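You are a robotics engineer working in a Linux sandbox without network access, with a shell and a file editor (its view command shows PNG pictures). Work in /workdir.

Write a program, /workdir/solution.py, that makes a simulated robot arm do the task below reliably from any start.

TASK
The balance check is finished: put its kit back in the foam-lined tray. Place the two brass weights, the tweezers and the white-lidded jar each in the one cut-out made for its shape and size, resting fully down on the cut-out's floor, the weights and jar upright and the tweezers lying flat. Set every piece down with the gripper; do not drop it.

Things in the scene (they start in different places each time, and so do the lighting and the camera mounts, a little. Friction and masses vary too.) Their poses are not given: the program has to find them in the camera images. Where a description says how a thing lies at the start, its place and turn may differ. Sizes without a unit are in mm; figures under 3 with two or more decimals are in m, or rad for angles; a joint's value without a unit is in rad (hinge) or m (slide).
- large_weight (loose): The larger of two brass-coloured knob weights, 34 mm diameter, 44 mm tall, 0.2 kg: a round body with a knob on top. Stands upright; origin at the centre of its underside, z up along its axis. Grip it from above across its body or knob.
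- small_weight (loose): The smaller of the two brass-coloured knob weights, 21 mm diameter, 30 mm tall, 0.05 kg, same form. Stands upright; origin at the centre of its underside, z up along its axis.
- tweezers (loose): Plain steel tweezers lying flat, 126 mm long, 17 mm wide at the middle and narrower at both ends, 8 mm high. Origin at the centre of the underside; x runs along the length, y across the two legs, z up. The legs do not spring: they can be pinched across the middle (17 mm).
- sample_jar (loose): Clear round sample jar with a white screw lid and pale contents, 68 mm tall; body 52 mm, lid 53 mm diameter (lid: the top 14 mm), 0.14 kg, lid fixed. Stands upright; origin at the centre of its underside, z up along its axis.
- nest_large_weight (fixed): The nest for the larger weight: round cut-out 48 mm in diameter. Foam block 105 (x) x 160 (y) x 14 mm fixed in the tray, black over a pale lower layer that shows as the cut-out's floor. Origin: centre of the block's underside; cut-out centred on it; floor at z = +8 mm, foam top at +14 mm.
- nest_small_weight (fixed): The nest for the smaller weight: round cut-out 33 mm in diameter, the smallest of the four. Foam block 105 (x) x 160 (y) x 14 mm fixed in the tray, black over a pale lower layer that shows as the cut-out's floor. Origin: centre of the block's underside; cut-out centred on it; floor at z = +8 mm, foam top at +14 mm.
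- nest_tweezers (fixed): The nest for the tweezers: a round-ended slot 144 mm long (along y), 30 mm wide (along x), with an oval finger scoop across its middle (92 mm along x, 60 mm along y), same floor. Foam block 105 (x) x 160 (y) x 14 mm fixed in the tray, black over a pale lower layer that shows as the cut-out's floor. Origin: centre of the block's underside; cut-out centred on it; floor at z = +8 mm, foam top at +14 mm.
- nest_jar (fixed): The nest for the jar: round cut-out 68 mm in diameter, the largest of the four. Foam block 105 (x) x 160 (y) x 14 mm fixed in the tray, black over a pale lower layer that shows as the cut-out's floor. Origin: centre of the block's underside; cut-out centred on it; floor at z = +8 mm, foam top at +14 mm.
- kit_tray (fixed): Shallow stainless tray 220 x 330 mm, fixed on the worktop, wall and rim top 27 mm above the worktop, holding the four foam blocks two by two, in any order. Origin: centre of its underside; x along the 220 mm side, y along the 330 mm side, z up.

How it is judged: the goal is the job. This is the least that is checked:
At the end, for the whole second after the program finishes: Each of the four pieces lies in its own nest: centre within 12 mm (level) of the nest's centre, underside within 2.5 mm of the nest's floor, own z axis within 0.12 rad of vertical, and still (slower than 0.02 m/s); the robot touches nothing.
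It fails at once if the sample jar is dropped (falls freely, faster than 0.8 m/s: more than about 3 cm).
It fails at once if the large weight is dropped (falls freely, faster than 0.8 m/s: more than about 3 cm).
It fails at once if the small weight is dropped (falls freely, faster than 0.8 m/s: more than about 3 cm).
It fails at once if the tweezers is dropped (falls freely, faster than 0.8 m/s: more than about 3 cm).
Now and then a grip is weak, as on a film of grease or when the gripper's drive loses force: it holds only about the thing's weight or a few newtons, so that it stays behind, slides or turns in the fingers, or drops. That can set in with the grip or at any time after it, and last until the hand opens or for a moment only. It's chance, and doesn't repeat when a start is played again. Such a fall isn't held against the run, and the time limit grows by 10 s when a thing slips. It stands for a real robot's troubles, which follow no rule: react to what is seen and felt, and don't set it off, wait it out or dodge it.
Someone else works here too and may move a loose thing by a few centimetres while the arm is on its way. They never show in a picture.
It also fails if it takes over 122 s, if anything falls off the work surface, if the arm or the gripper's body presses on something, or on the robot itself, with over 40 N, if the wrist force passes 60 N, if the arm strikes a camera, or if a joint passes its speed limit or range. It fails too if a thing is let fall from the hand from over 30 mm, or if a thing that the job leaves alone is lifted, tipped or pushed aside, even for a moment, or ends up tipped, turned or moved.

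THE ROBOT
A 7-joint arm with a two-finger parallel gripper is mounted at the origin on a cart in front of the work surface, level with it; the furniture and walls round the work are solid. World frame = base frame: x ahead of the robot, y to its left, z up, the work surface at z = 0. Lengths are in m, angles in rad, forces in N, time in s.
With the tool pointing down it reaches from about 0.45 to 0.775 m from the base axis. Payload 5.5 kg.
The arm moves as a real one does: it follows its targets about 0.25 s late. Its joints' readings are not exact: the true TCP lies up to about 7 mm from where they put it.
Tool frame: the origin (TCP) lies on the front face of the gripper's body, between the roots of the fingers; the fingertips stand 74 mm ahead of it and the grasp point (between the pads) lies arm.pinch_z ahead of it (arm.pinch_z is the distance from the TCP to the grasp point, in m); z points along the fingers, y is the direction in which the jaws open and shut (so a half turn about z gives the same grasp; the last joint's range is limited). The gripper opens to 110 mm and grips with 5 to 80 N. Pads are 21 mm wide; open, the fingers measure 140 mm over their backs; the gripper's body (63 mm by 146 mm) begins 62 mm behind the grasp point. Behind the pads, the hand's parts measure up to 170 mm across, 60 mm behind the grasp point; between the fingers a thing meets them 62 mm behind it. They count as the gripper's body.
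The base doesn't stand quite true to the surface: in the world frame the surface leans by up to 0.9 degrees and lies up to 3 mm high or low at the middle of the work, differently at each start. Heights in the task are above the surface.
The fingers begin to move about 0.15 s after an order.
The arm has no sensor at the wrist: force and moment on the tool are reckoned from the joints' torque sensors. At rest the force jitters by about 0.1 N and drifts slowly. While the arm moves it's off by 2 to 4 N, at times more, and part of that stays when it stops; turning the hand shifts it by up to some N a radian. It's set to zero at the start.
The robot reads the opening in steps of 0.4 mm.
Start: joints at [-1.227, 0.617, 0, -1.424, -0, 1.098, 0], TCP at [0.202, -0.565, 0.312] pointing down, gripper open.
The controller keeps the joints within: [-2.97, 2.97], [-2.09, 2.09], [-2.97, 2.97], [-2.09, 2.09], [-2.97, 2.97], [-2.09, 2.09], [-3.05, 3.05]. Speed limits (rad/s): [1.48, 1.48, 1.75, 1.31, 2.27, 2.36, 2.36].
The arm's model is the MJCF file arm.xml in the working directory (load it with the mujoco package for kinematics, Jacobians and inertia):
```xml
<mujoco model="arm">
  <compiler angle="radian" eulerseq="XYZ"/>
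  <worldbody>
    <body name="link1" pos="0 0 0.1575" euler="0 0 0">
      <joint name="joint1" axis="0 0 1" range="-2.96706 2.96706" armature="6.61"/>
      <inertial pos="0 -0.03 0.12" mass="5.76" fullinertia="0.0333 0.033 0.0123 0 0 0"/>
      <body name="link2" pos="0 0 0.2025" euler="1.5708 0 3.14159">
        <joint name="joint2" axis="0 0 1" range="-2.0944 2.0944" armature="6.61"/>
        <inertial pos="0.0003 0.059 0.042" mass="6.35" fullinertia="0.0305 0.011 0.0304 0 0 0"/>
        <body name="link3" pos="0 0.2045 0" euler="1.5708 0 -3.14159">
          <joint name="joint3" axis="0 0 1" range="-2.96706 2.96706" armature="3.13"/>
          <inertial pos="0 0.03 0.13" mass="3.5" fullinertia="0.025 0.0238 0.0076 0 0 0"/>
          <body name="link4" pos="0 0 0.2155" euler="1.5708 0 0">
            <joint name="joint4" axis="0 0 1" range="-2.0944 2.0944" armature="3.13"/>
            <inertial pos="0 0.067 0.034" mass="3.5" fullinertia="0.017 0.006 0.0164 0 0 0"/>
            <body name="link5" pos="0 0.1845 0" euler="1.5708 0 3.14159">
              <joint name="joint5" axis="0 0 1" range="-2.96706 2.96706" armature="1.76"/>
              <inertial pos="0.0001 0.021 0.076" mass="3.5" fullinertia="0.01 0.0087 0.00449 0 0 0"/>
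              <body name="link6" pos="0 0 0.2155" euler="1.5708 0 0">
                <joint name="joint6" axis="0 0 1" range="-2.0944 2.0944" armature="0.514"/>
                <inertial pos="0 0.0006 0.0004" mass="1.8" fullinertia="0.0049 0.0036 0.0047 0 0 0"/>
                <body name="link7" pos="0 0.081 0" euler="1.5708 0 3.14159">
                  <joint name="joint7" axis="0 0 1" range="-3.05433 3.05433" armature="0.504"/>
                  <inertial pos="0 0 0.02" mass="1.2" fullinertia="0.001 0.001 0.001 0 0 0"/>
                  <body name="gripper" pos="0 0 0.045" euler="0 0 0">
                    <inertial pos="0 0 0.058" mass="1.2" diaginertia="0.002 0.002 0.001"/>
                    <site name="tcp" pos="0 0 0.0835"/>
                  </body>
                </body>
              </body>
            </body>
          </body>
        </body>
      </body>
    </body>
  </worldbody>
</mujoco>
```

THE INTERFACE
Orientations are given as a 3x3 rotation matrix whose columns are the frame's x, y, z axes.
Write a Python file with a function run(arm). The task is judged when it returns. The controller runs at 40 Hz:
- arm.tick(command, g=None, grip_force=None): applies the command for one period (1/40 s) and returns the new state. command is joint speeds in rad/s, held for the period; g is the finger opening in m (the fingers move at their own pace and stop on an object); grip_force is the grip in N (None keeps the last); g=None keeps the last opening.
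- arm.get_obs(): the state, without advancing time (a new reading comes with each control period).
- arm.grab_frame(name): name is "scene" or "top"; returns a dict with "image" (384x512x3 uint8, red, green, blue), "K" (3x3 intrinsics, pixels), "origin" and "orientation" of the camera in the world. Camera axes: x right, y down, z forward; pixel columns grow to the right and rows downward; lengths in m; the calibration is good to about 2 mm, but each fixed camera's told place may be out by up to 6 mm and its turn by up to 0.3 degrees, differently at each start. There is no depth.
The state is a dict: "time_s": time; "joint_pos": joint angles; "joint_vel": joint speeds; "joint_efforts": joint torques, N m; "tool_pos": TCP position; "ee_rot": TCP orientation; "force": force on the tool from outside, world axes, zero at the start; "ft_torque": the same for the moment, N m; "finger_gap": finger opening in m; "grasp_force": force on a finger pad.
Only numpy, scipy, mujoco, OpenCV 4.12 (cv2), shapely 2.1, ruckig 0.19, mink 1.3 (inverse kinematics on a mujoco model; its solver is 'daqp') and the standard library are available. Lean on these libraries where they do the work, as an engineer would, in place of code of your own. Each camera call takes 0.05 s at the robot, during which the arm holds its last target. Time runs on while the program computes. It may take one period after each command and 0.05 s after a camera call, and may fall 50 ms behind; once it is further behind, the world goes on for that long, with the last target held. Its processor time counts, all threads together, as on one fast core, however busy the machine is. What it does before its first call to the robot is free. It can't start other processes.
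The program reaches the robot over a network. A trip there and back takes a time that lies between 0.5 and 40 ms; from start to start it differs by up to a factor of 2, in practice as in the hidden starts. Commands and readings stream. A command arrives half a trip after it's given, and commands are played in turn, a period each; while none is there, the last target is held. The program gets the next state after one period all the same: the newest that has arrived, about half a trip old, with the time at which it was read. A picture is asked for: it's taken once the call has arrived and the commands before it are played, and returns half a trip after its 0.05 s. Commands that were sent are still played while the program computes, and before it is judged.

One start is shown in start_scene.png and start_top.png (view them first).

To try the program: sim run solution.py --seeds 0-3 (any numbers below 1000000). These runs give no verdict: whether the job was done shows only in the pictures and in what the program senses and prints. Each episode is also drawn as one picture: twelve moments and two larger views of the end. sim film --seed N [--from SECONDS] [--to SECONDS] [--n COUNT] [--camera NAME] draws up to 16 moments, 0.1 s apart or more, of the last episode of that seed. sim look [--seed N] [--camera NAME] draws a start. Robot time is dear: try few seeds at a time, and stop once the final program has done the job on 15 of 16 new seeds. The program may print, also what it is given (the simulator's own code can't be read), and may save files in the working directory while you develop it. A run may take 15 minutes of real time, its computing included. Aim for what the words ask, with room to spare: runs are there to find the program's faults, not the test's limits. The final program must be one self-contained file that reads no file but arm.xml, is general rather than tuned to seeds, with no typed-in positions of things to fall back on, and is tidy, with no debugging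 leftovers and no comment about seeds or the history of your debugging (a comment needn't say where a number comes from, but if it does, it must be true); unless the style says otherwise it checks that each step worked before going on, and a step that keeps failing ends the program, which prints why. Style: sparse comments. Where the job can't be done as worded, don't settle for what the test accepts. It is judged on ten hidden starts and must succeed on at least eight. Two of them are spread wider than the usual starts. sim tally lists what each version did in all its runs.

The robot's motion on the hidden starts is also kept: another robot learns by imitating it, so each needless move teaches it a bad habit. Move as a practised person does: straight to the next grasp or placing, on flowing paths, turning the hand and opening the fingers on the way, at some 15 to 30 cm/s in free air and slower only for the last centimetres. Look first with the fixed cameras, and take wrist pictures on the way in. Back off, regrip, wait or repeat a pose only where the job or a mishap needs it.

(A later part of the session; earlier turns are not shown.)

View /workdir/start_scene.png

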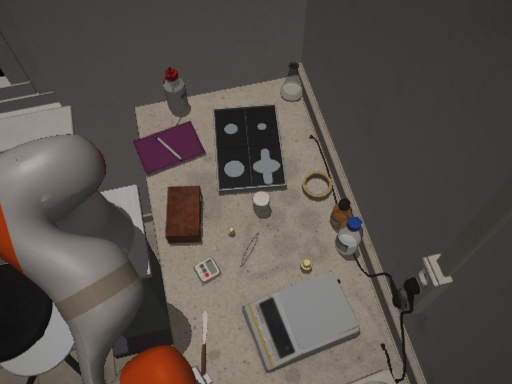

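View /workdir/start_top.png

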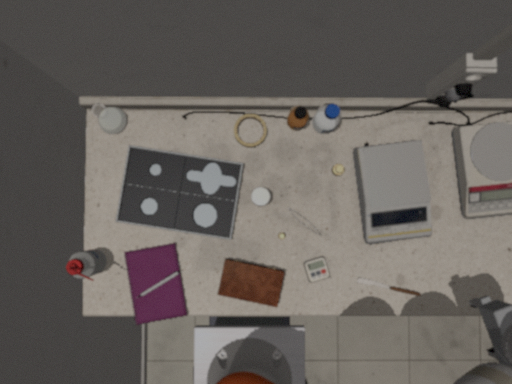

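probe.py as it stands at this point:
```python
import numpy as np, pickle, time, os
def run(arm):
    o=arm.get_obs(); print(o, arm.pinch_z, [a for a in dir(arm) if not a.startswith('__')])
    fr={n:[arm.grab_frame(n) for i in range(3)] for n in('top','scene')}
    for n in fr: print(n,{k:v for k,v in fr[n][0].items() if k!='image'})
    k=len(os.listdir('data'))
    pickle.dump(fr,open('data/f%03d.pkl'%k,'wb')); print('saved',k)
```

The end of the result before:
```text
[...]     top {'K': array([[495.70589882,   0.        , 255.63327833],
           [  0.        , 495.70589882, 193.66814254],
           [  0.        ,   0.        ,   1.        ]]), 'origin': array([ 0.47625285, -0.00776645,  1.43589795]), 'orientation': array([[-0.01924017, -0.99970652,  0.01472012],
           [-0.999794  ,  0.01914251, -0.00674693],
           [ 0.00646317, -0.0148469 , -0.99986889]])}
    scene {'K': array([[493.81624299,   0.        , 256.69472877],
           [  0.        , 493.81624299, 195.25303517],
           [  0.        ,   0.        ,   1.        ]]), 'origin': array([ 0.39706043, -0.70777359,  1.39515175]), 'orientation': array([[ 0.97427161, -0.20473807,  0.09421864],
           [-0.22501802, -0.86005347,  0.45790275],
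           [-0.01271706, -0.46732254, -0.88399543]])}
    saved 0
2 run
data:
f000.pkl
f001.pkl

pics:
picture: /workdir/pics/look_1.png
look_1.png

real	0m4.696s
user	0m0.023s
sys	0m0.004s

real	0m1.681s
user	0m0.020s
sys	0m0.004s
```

```bash
cd /workdir; mv data/f001.pkl data/s0.pkl; mv data/f000.pkl data/s1.pkl; cat > probe.py <<'E'
import numpy as np, pickle
def run(arm):
    fr={n:[arm.grab_frame(n) for i in range(3)] for n in('top','scene')}
    k='%d'%(fr['top'][0]['origin'][0]*1e7)
    pickle.dump(fr,open('data/t%s.pkl'%k,'wb')); print('saved',k)
E
sim run probe.py --seeds 2-13 > o.txt; python - <<'E'
import re,os
for s,k in re.findall(r'seed (\d+):.*?saved (\d+)',open('o.txt').read(),re.S): os.rename(f'data/t{k}.pkl',f'data/s{s}.pkl')
import pickle,cv2,numpy as np
for n in('top','scene'):
    ims=[pickle.load(open(f'data/s{s}.pkl','rb'))[n][0]['image'][...,::-1] for s in range(12)]
    cv2.imwrite(f'm_{n}.png',np.vstack([np.hstack(ims[i*3:i*3+3]) for i in range(4)]))
f=pickle.load(open('data/s0.pkl','rb'))
print((f['top'][0]['image'].astype(float)-f['top'][1]['image']).std())
a=cv2.resize(f['top'][0]['image'][130:260,105:365,::-1],None,fx=5,fy=5,interpolation=cv2.INTER_CUBIC)
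b=cv2.resize(f['scene'][0]['image'][95:285,130:390,::-1],None,fx=5,fy=5,interpolation=cv2.INTER_CUBIC)
cv2.imwrite('z.png',np.vstack([a,b]))
E
ls data
```

View /workdir/m_top.png

View /workdir/m_scene.png

View /workdir/z.png

```text
2.2336076714276443
s0.pkl
s1.pkl
s10.pkl
s11.pkl
s12.pkl
s13.pkl
s2.pkl
s3.pkl
s4.pkl
s5.pkl
s6.pkl
s7.pkl
s8.pkl
s9.pkl
```

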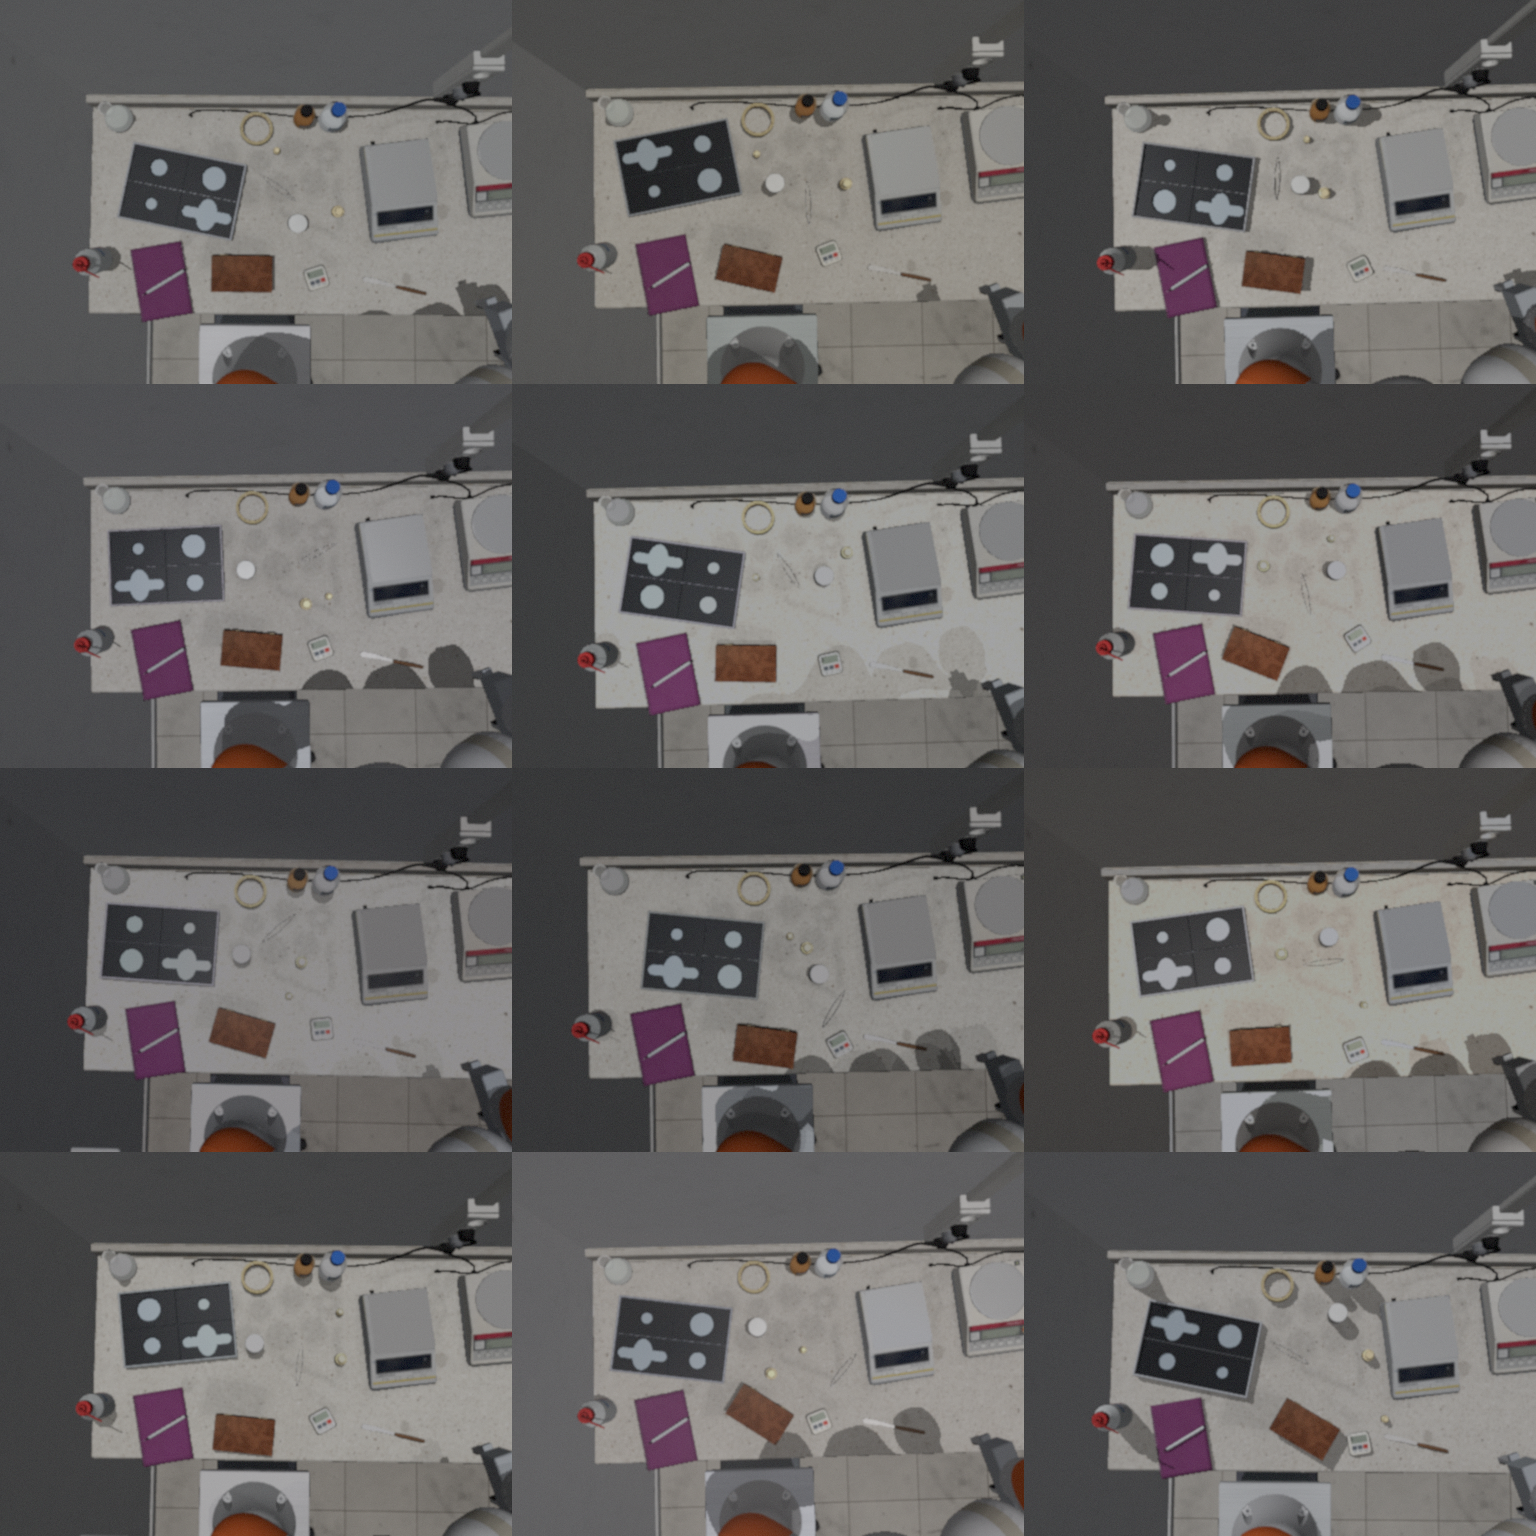

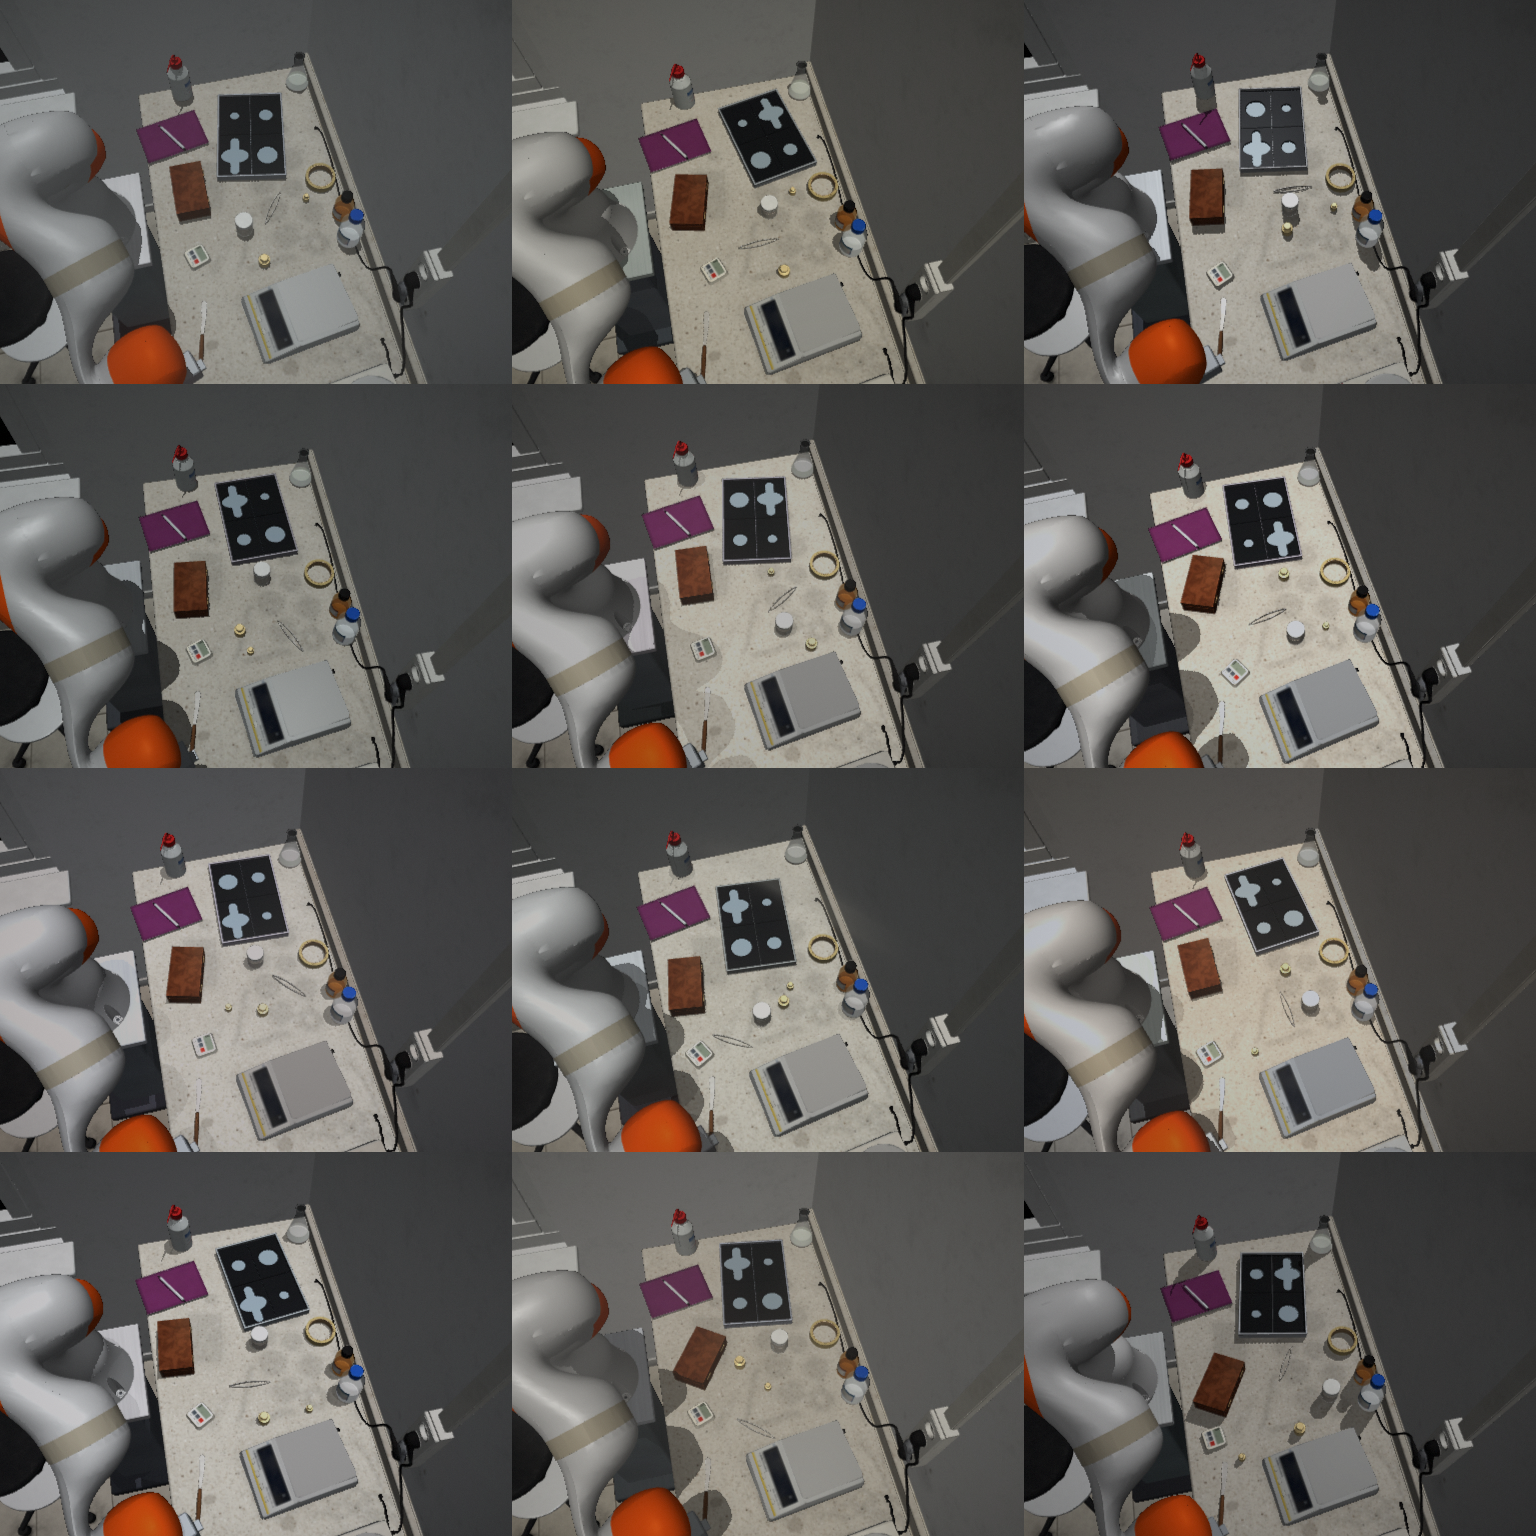

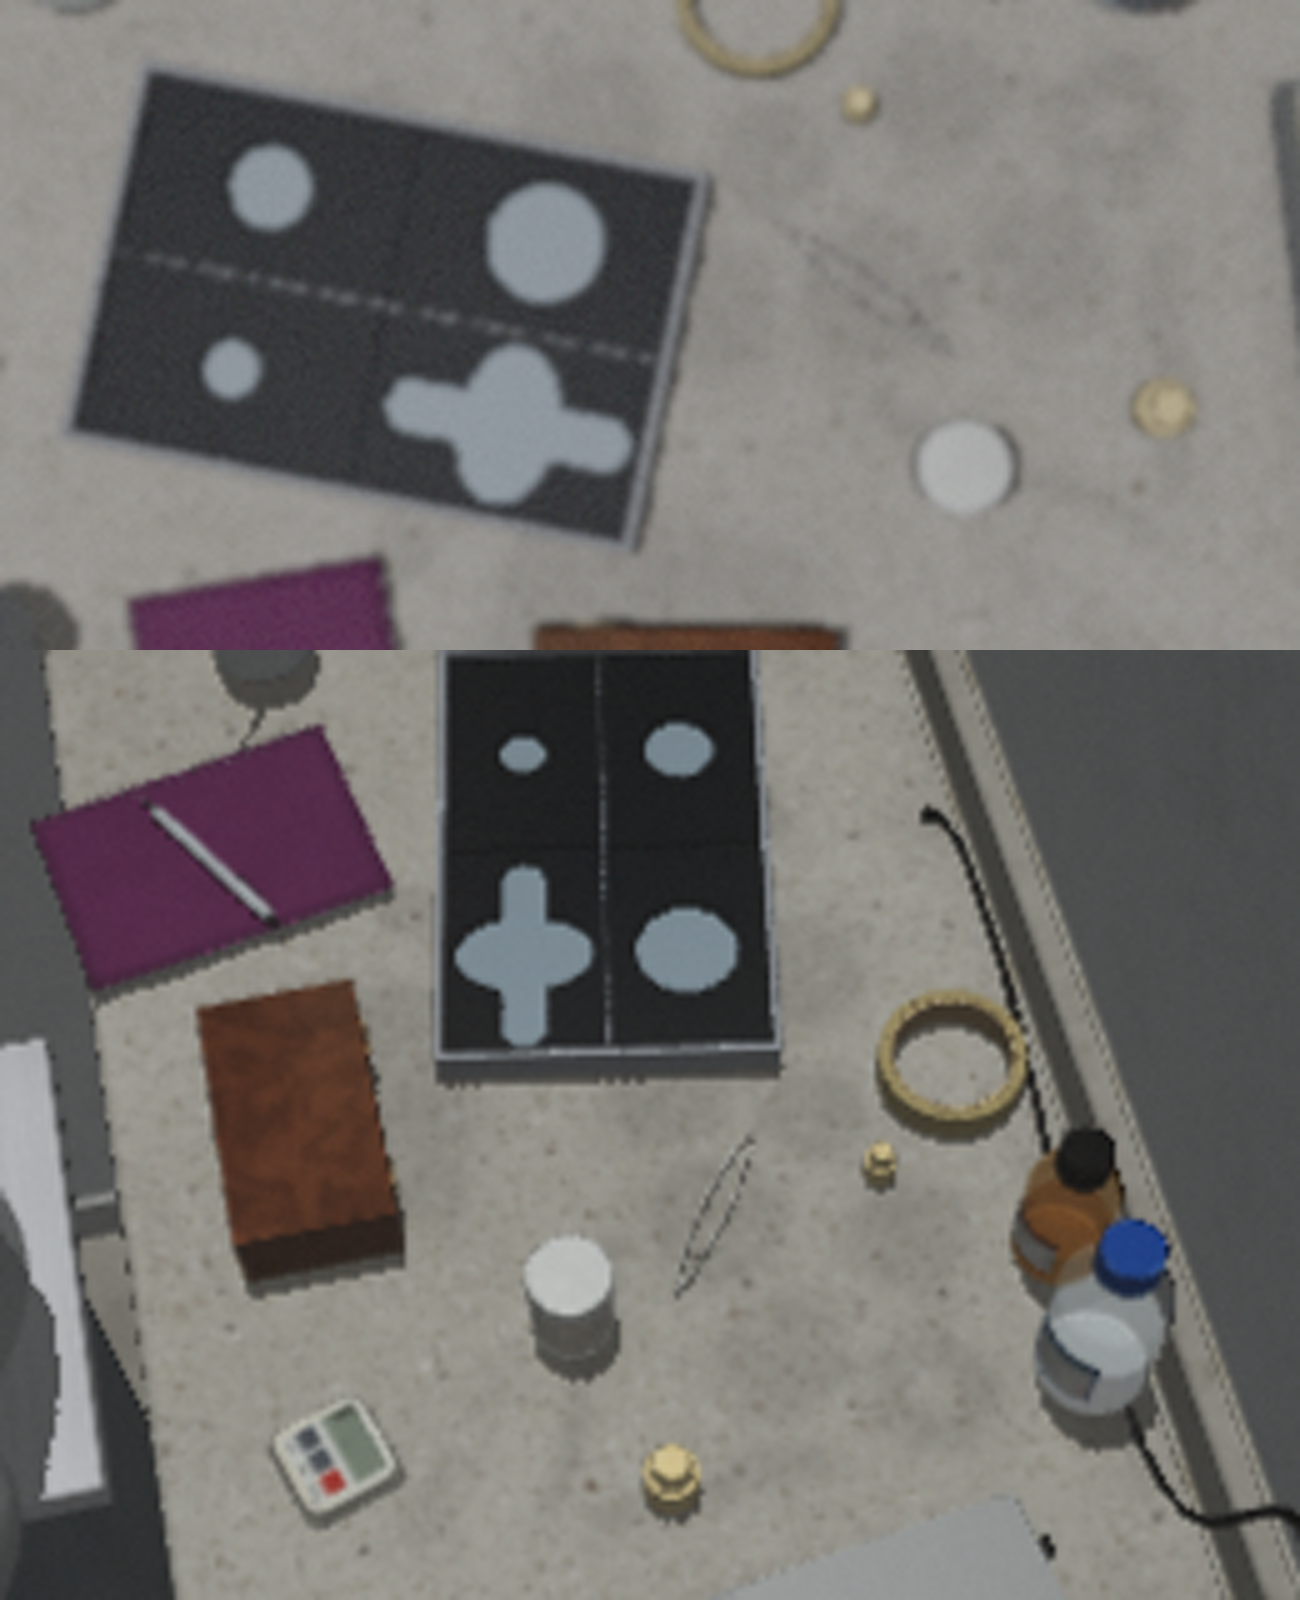

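```bash
cd /workdir; cat > probe2.py <<'E'
import numpy as np, pickle, mujoco
from scipy.spatial.transform import Rotation as Rot
m=mujoco.MjModel.from_xml_path('arm.xml'); d=mujoco.MjData(m)
def fk(q):
    d.qpos[:]=q; mujoco.mj_kinematics(m,d); mujoco.mj_comPos(m,d)
    J=np.zeros((6,7)); mujoco.mj_jacSite(m,d,J[:3],J[3:],0)
    return d.site_xpos[0].copy(), d.site_xmat[0].reshape(3,3).copy(), J
def down(a):
    y=np.array([np.cos(a),np.sin(a),0]); z=np.array([0,0,-1.]); return np.c_[np.cross(y,z),y,z]
def ik(q,p,R):
    q=q.copy()
    for i in range(4):
        P,Q,J=fk(q); e=np.r_[p-P,Rot.from_matrix(R@Q.T).as_rotvec(),-q[2]]
        q+=np.linalg.solve(np.vstack([J,np.eye(7)[2]]),e)
    return q
def run(arm):
    o=arm.get_obs(); q=o['joint_pos'].copy(); log=[]; shots=[]
    cur=np.r_[o['tool_pos'],np.arctan2(o['ee_rot'][1,1],o['ee_rot'][0,1])]
    def shot():
        shots.append((arm.get_obs(),{n:arm.grab_frame(n) for n in('top','scene')},arm.get_obs()))
    def go(t,T,g,mid=False):
        nonlocal q,cur
        t=np.array(t,float); n=int(T*40)
        for i in range(n+20):
            s=min(1,(i+1)/n); s=s**3*(10-15*s+6*s*s); c=cur+(t-cur)*s
            qn=ik(q,c[:3],down(c[3])); o=arm.tick((qn-q)*40,g=g); q=qn; log.append((q,c,o))
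            if mid and i==n//2: shot()
        cur=t; shot()
    shot()
    go([.5,-.12,.25,0],2.5,.07,True)
    go([.5,-.12,.17,0],1,.07)
    go([.5,-.12,.17,-.8],1,.05)
    go([.5,-.12,.17,-1.57],1,.05)
    go([.55,.22,.17,0],2,.04)
    go([.55,.22,.125,0],.8,.02)
    go([.55,.22,.125,.8],1,.11)
    pickle.dump((log,shots),open('data/p2.pkl','wb'))
E
sim run probe2.py --seeds 0; python - <<'E'
import pickle,cv2,numpy as np
log,shots=pickle.load(open('data/p2.pkl','rb'))
rows=[]
for n in('top','scene'):
    ims=[s[1][n]['image'][...,::-1] for s in shots]
    cv2.imwrite(f'm_{n}.png',np.vstack([np.hstack(ims[i*3:i*3+3]) for i in range(3)]))
for q,c,o in log[::8]: print('%.3f'%o['time_s'],np.round(c[:3]*1e3,1),np.round((o['tool_pos']-c[:3])*1e3,1),np.round(o['force'],1),round(o['finger_gap'],4))
print([(s[0]['time_s'],s[2]['time_s']) for s in shots], shots[0][1]['top'].keys())
E
```

View /workdir/m_top.png

View /workdir/m_scene.png

```text
seed 0: ran (15.12 s)
  peaks (forces smoothed over 0.04 s; joint_speed as a share of its limit): {'wrist_N': 2.99, 'joint_speed': 0.54}
seed 0 drawn, picture: /workdir/pics/film_15_0.png
1 run
0.133 [ 202.2 -564.8  311.5] [-0. -0. -0.] [-0.  -0.1  0. ] 0.1104
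0.333 [ 204.1 -562.   311.1] [-1.8 -2.6  0.4] [-0.8 -1.6  0. ] 0.0963
0.533 [ 213.4 -548.1  309.2] [ -8.9 -13.2   1.8] [-1.  -0.6 -1. ] 0.0706
0.733 [ 233.  -518.8  305.1] [-20.  -30.2   4.2] [ 0.1 -0.1 -1.6] 0.0699
0.933 [ 263.2 -473.6  298.9] [-32.1 -49.2   6.8] [-1.9 -1.7 -1. ] 0.0699
1.133 [ 301.9 -415.9  290.9] [-42.1 -66.    9.1] [-1.4 -0.3 -1.5] 0.0699
1.333 [ 345.5 -350.7  281.9] [-48.4 -77.4  10.6] [-1.2 -0.9 -0.4] 0.0699
1.650 [ 389.7 -284.8  272.8] [-38.9 -62.    8.5] [ 0.3 -0.1 -2.5] 0.0699
1.850 [ 430.  -224.6  264.5] [-45.  -71.8   9.8] [ 0.6 -1.5 -0.6] 0.0699
2.050 [ 462.6 -175.9  257.7] [-39.9 -64.7   8.8] [ 1.3 -0.9 -0.6] 0.0699
2.250 [ 485.  -142.5  253.1] [-29.8 -48.6   6.6] [-0.  -0.2 -0.1] 0.0699
2.450 [ 496.7 -125.   250.7] [-18.  -29.4   4. ] [ 0.7  0.8 -0.7] 0.0699
2.650 [ 499.9 -120.1  250. ] [ -7.7 -12.4   1.7] [ 1.1 -0.2 -1.4] 0.0699
2.850 [ 500. -120.  250.] [-2.1 -3.4  0.5] [ 0.2 -1.5 -0.8] 0.0699
3.050 [ 500. -120.  250.] [-0.5 -0.8  0.1] [ 2.2  0.1 -1.4] 0.0699
3.367 [ 500. -120.  250.] [-0.  -0.1  0. ] [ 1.4 -1.1 -0.8] 0.0699
3.567 [ 500.  -120.   243.7] [ 0.  -0.   5.9] [ 0.4 -0.5 -0.4] 0.0699
3.767 [ 500.  -120.   221.1] [ 0.1 -0.  21.8] [ 0.6 -1.   0.9] 0.0699
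3.967 [ 500. -120.  192.] [ 0.3 -0.1 32. ] [ 0.3  0.1 -0.4] 0.0699
4.167 [ 500.  -120.   173.2] [ 0.3 -0.1 25.6] [ 0.1  0.9 -1.1] 0.0699
4.367 [ 500. -120.  170.] [ 0.2 -0.  10.1] [-0.6 -0.8 -2.2] 0.0699
4.567 [ 500. -120.  170.] [ 0.  -0.   2.6] [ 0.9 -0.4  0.1] 0.0699
4.767 [ 500. -120.  170.] [ 0.  -0.   0.6] [ 0.  -0.2 -0.2] 0.0699
5.075 [ 500. -120.  170.] [ 0.  -0.   0.1] [-0.1 -0.4 -0.4] 0.0699
5.275 [ 500. -120.  170.] [0. 0. 0.] [ 0.2 -0.7 -0. ] 0.051
5.475 [ 500. -120.  170.] [ 0. -0.  0.] [ 1.1 -0.1 -0.2] 0.05
5.675 [ 500. -120.  170.] [-0. -0. -0.] [ 1.9 -1.9  0.1] 0.05
5.875 [ 500. -120.  170.] [-0. -0. -0.] [ 3.2 -2.1 -0.7] 0.05
6.075 [ 500. -120.  170.] [-0. -0.  0.] [ 2.5 -1.1 -1.1] 0.05
6.275 [ 500. -120.  170.] [ 0. -0.  0.] [ 3.3 -2.5 -1. ] 0.05
6.583 [ 500. -120.  170.] [-0. -0. -0.] [ 2.9 -2.2  0.1] 0.05
6.783 [ 500. -120.  170.] [-0. -0. -0.] [ 1.9 -2.3 -0. ] 0.05
6.983 [ 500. -120.  170.] [-0. -0.  0.] [ 1.5 -2.5 -0.8] 0.05
7.183 [ 500. -120.  170.] [-0. -0. -0.] [ 3.5 -2.8 -0.6] 0.05
7.383 [ 500. -120.  170.] [-0.  0. -0.] [ 3.6 -5.1 -0.3] 0.05
7.583 [ 500. -120.  170.] [-0. -0.  0.] [ 3.3 -4.9 -1. ] 0.05
7.783 [ 500. -120.  170.] [-0. -0. -0.] [ 3.  -3.9 -1. ] 0.05
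7.983 [ 500. -120.  170.] [-0. -0.  0.] [ 2.7 -5.7  0.1] 0.05
8.300 [ 500.1 -119.2  170. ] [-0.1 -0.7 -0. ] [ 2.7 -5.4  0.5] 0.05
8.500 [ 501.7 -108.7  170. ] [-1.4 -9.8  0. ] [ 3.  -5.7 -0.1] 0.0402
8.700 [505.9 -80.2 170. ] [ -4.1 -28.4  -0. ] [ 1.4 -6.6  0.2] 0.0402
8.900 [512.7 -33.3 170. ] [ -6.9 -50.    0. ] [ 2.  -8.4 -1.3] 0.0398
9.100 [521.5  26.2 170. ] [ -8.8 -67.4   0. ] [ 2.6 -5.9 -2.2] 0.0398
9.300 [530.8  89.4 170. ] [ -9.3 -75.7   0. ] [ 1.9 -4.  -1. ] 0.0398
9.500 [539.2 146.5 170. ] [ -8.4 -72.5   0. ] [ 2.6 -1.8 -1.5] 0.0398
9.700 [545.5 189.1 170. ] [ -6.5 -58.5   0. ] [ 2.3 -1.3 -1.5] 0.0398
9.900 [549.  212.9 170. ] [ -4.1 -37.5   0. ] [1.5 0.1 0.1] 0.0398
10.100 [550.  219.8 170. ] [ -1.8 -16.4  -0. ] [1.8 0.6 1.7] 0.0398
10.300 [550. 220. 170.] [-0.5 -4.5 -0. ] [ 1.5 -0.5 -0.3] 0.0398
10.500 [550. 220. 170.] [-0.1 -1.1 -0. ] [ 0.4  0.6 -1.1] 0.0398
10.817 [550. 220. 170.] [-0.  -0.1  0. ] [ 0.5 -0.5  0.2] 0.0398
11.017 [550.  220.  163.7] [ 0.  -0.   5.8] [ 0.8 -0.5 -0.3] 0.0279
11.217 [550.  220.  144.9] [ 0.1  0.  18.4] [-0.5 -0.5 -0.9] 0.0203
11.417 [550.  220.  128.3] [ 0.1  0.  19.8] [ 1.  -0.5 -0.8] 0.0199
11.617 [550. 220. 125.] [0.  0.  8.6] [0.1 0.2 0. ] 0.0199
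11.817 [550. 220. 125.] [-0.  -0.   2.3] [ 1.4  0.2 -0.8] 0.0199
12.017 [550. 220. 125.] [-0.  -0.   0.5] [ 1.8 -0.8 -1.2] 0.0199
12.333 [550. 220. 125.] [ 0.  -0.   0.1] [ 1.4  0.2 -0.6] 0.0199
12.533 [550. 220. 125.] [-0. -0.  0.] [ 1.5  0.8 -0.6] 0.0724
12.733 [550. 220. 125.] [ 0. -0.  0.] [-0.6  0.5  0.4] 0.1093
12.933 [550. 220. 125.] [-0.  0. -0.] [-0.9  0.1  0.5] 0.11
13.133 [550. 220. 125.] [-0.  0.  0.] [-2.2 -0.2 -0.1] 0.11
13.333 [550. 220. 125.] [-0.  0.  0.] [-4.9  0.3  0.5] 0.11
13.533 [550. 220. 125.] [-0.  0.  0.] [-3.9  1.9  0.2] 0.11
[(0.0, 0.1083), (1.3833, 1.5), (3.225, 3.3417), (4.8417, 4.95), (6.45, 6.5583), (8.0583, 8.175), (10.675, 10.7917), (12.0917, 12.2083), (13.7083, 13.825)] dict_keys(['image', 'K', 'origin', 'orientation'])
```

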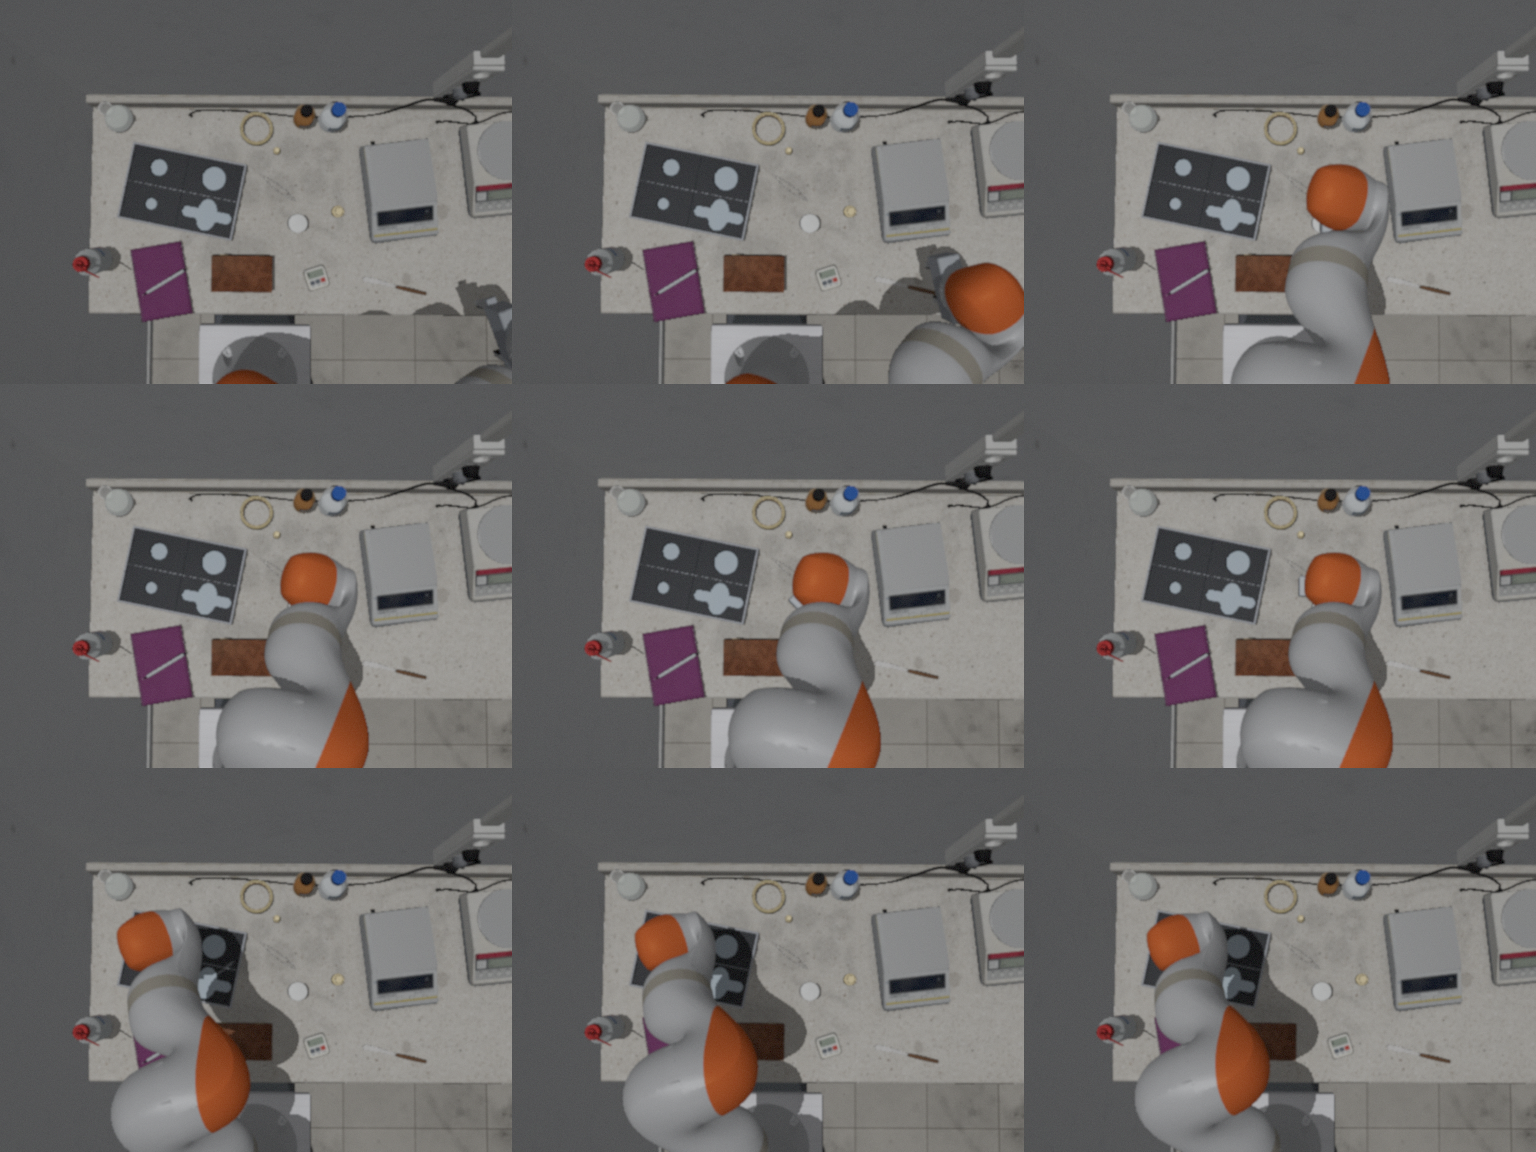

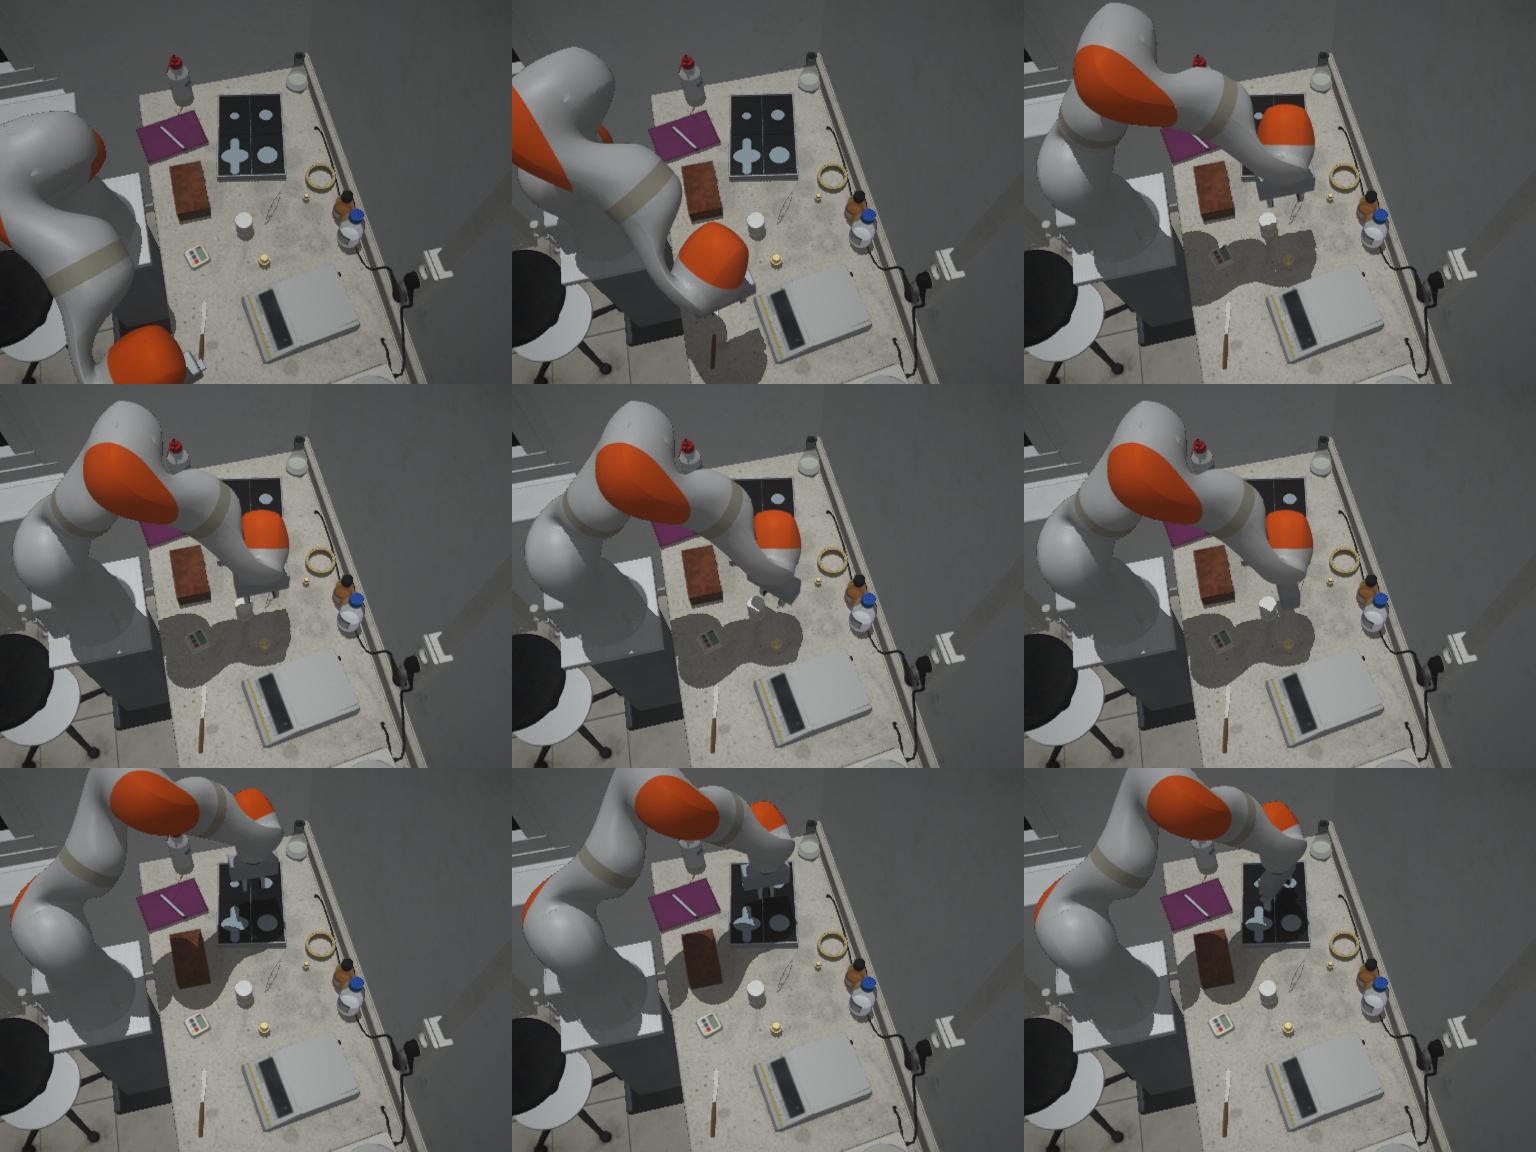

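```bash
cd /workdir; python - <<'E'
import pickle,cv2,numpy as np
log,shots=pickle.load(open('data/p2.pkl','rb'))
ims=[]
for o,f,_ in shots[1:]:
    c=f['scene']; R=o['ee_rot']
    def pr(p):
        x=c['K']@(c['orientation'].T@(p-c['origin'])); return x[:2]/x[2]
    u=pr(o['tool_pos']+R[:,2]*.03); u0=(u-[50,50]).astype(int)
    im=c['image'][u0[1]:u0[1]+100,u0[0]:u0[0]+100,::-1]
    im=cv2.resize((255*(im/200.).clip(0,1)**.7).astype(np.uint8),None,fx=5,fy=5,interpolation=cv2.INTER_CUBIC)
    for s in(-1,1):
        for x in(-1,1):
            v=(pr(o['tool_pos']+R@[x*.0105,s*o['finger_gap']/2,.074])-u0+.5)*5
            cv2.circle(im,tuple(v.astype(int)),2,(0,0,255),-1)
    ims.append(im)
ims.append(0*im)
cv2.imwrite('z.png',np.vstack([np.hstack(ims[i*3:i*3+3]) for i in range(3)]))
E
```

View /workdir/z.png

View /workdir/pics/film_15_0.png

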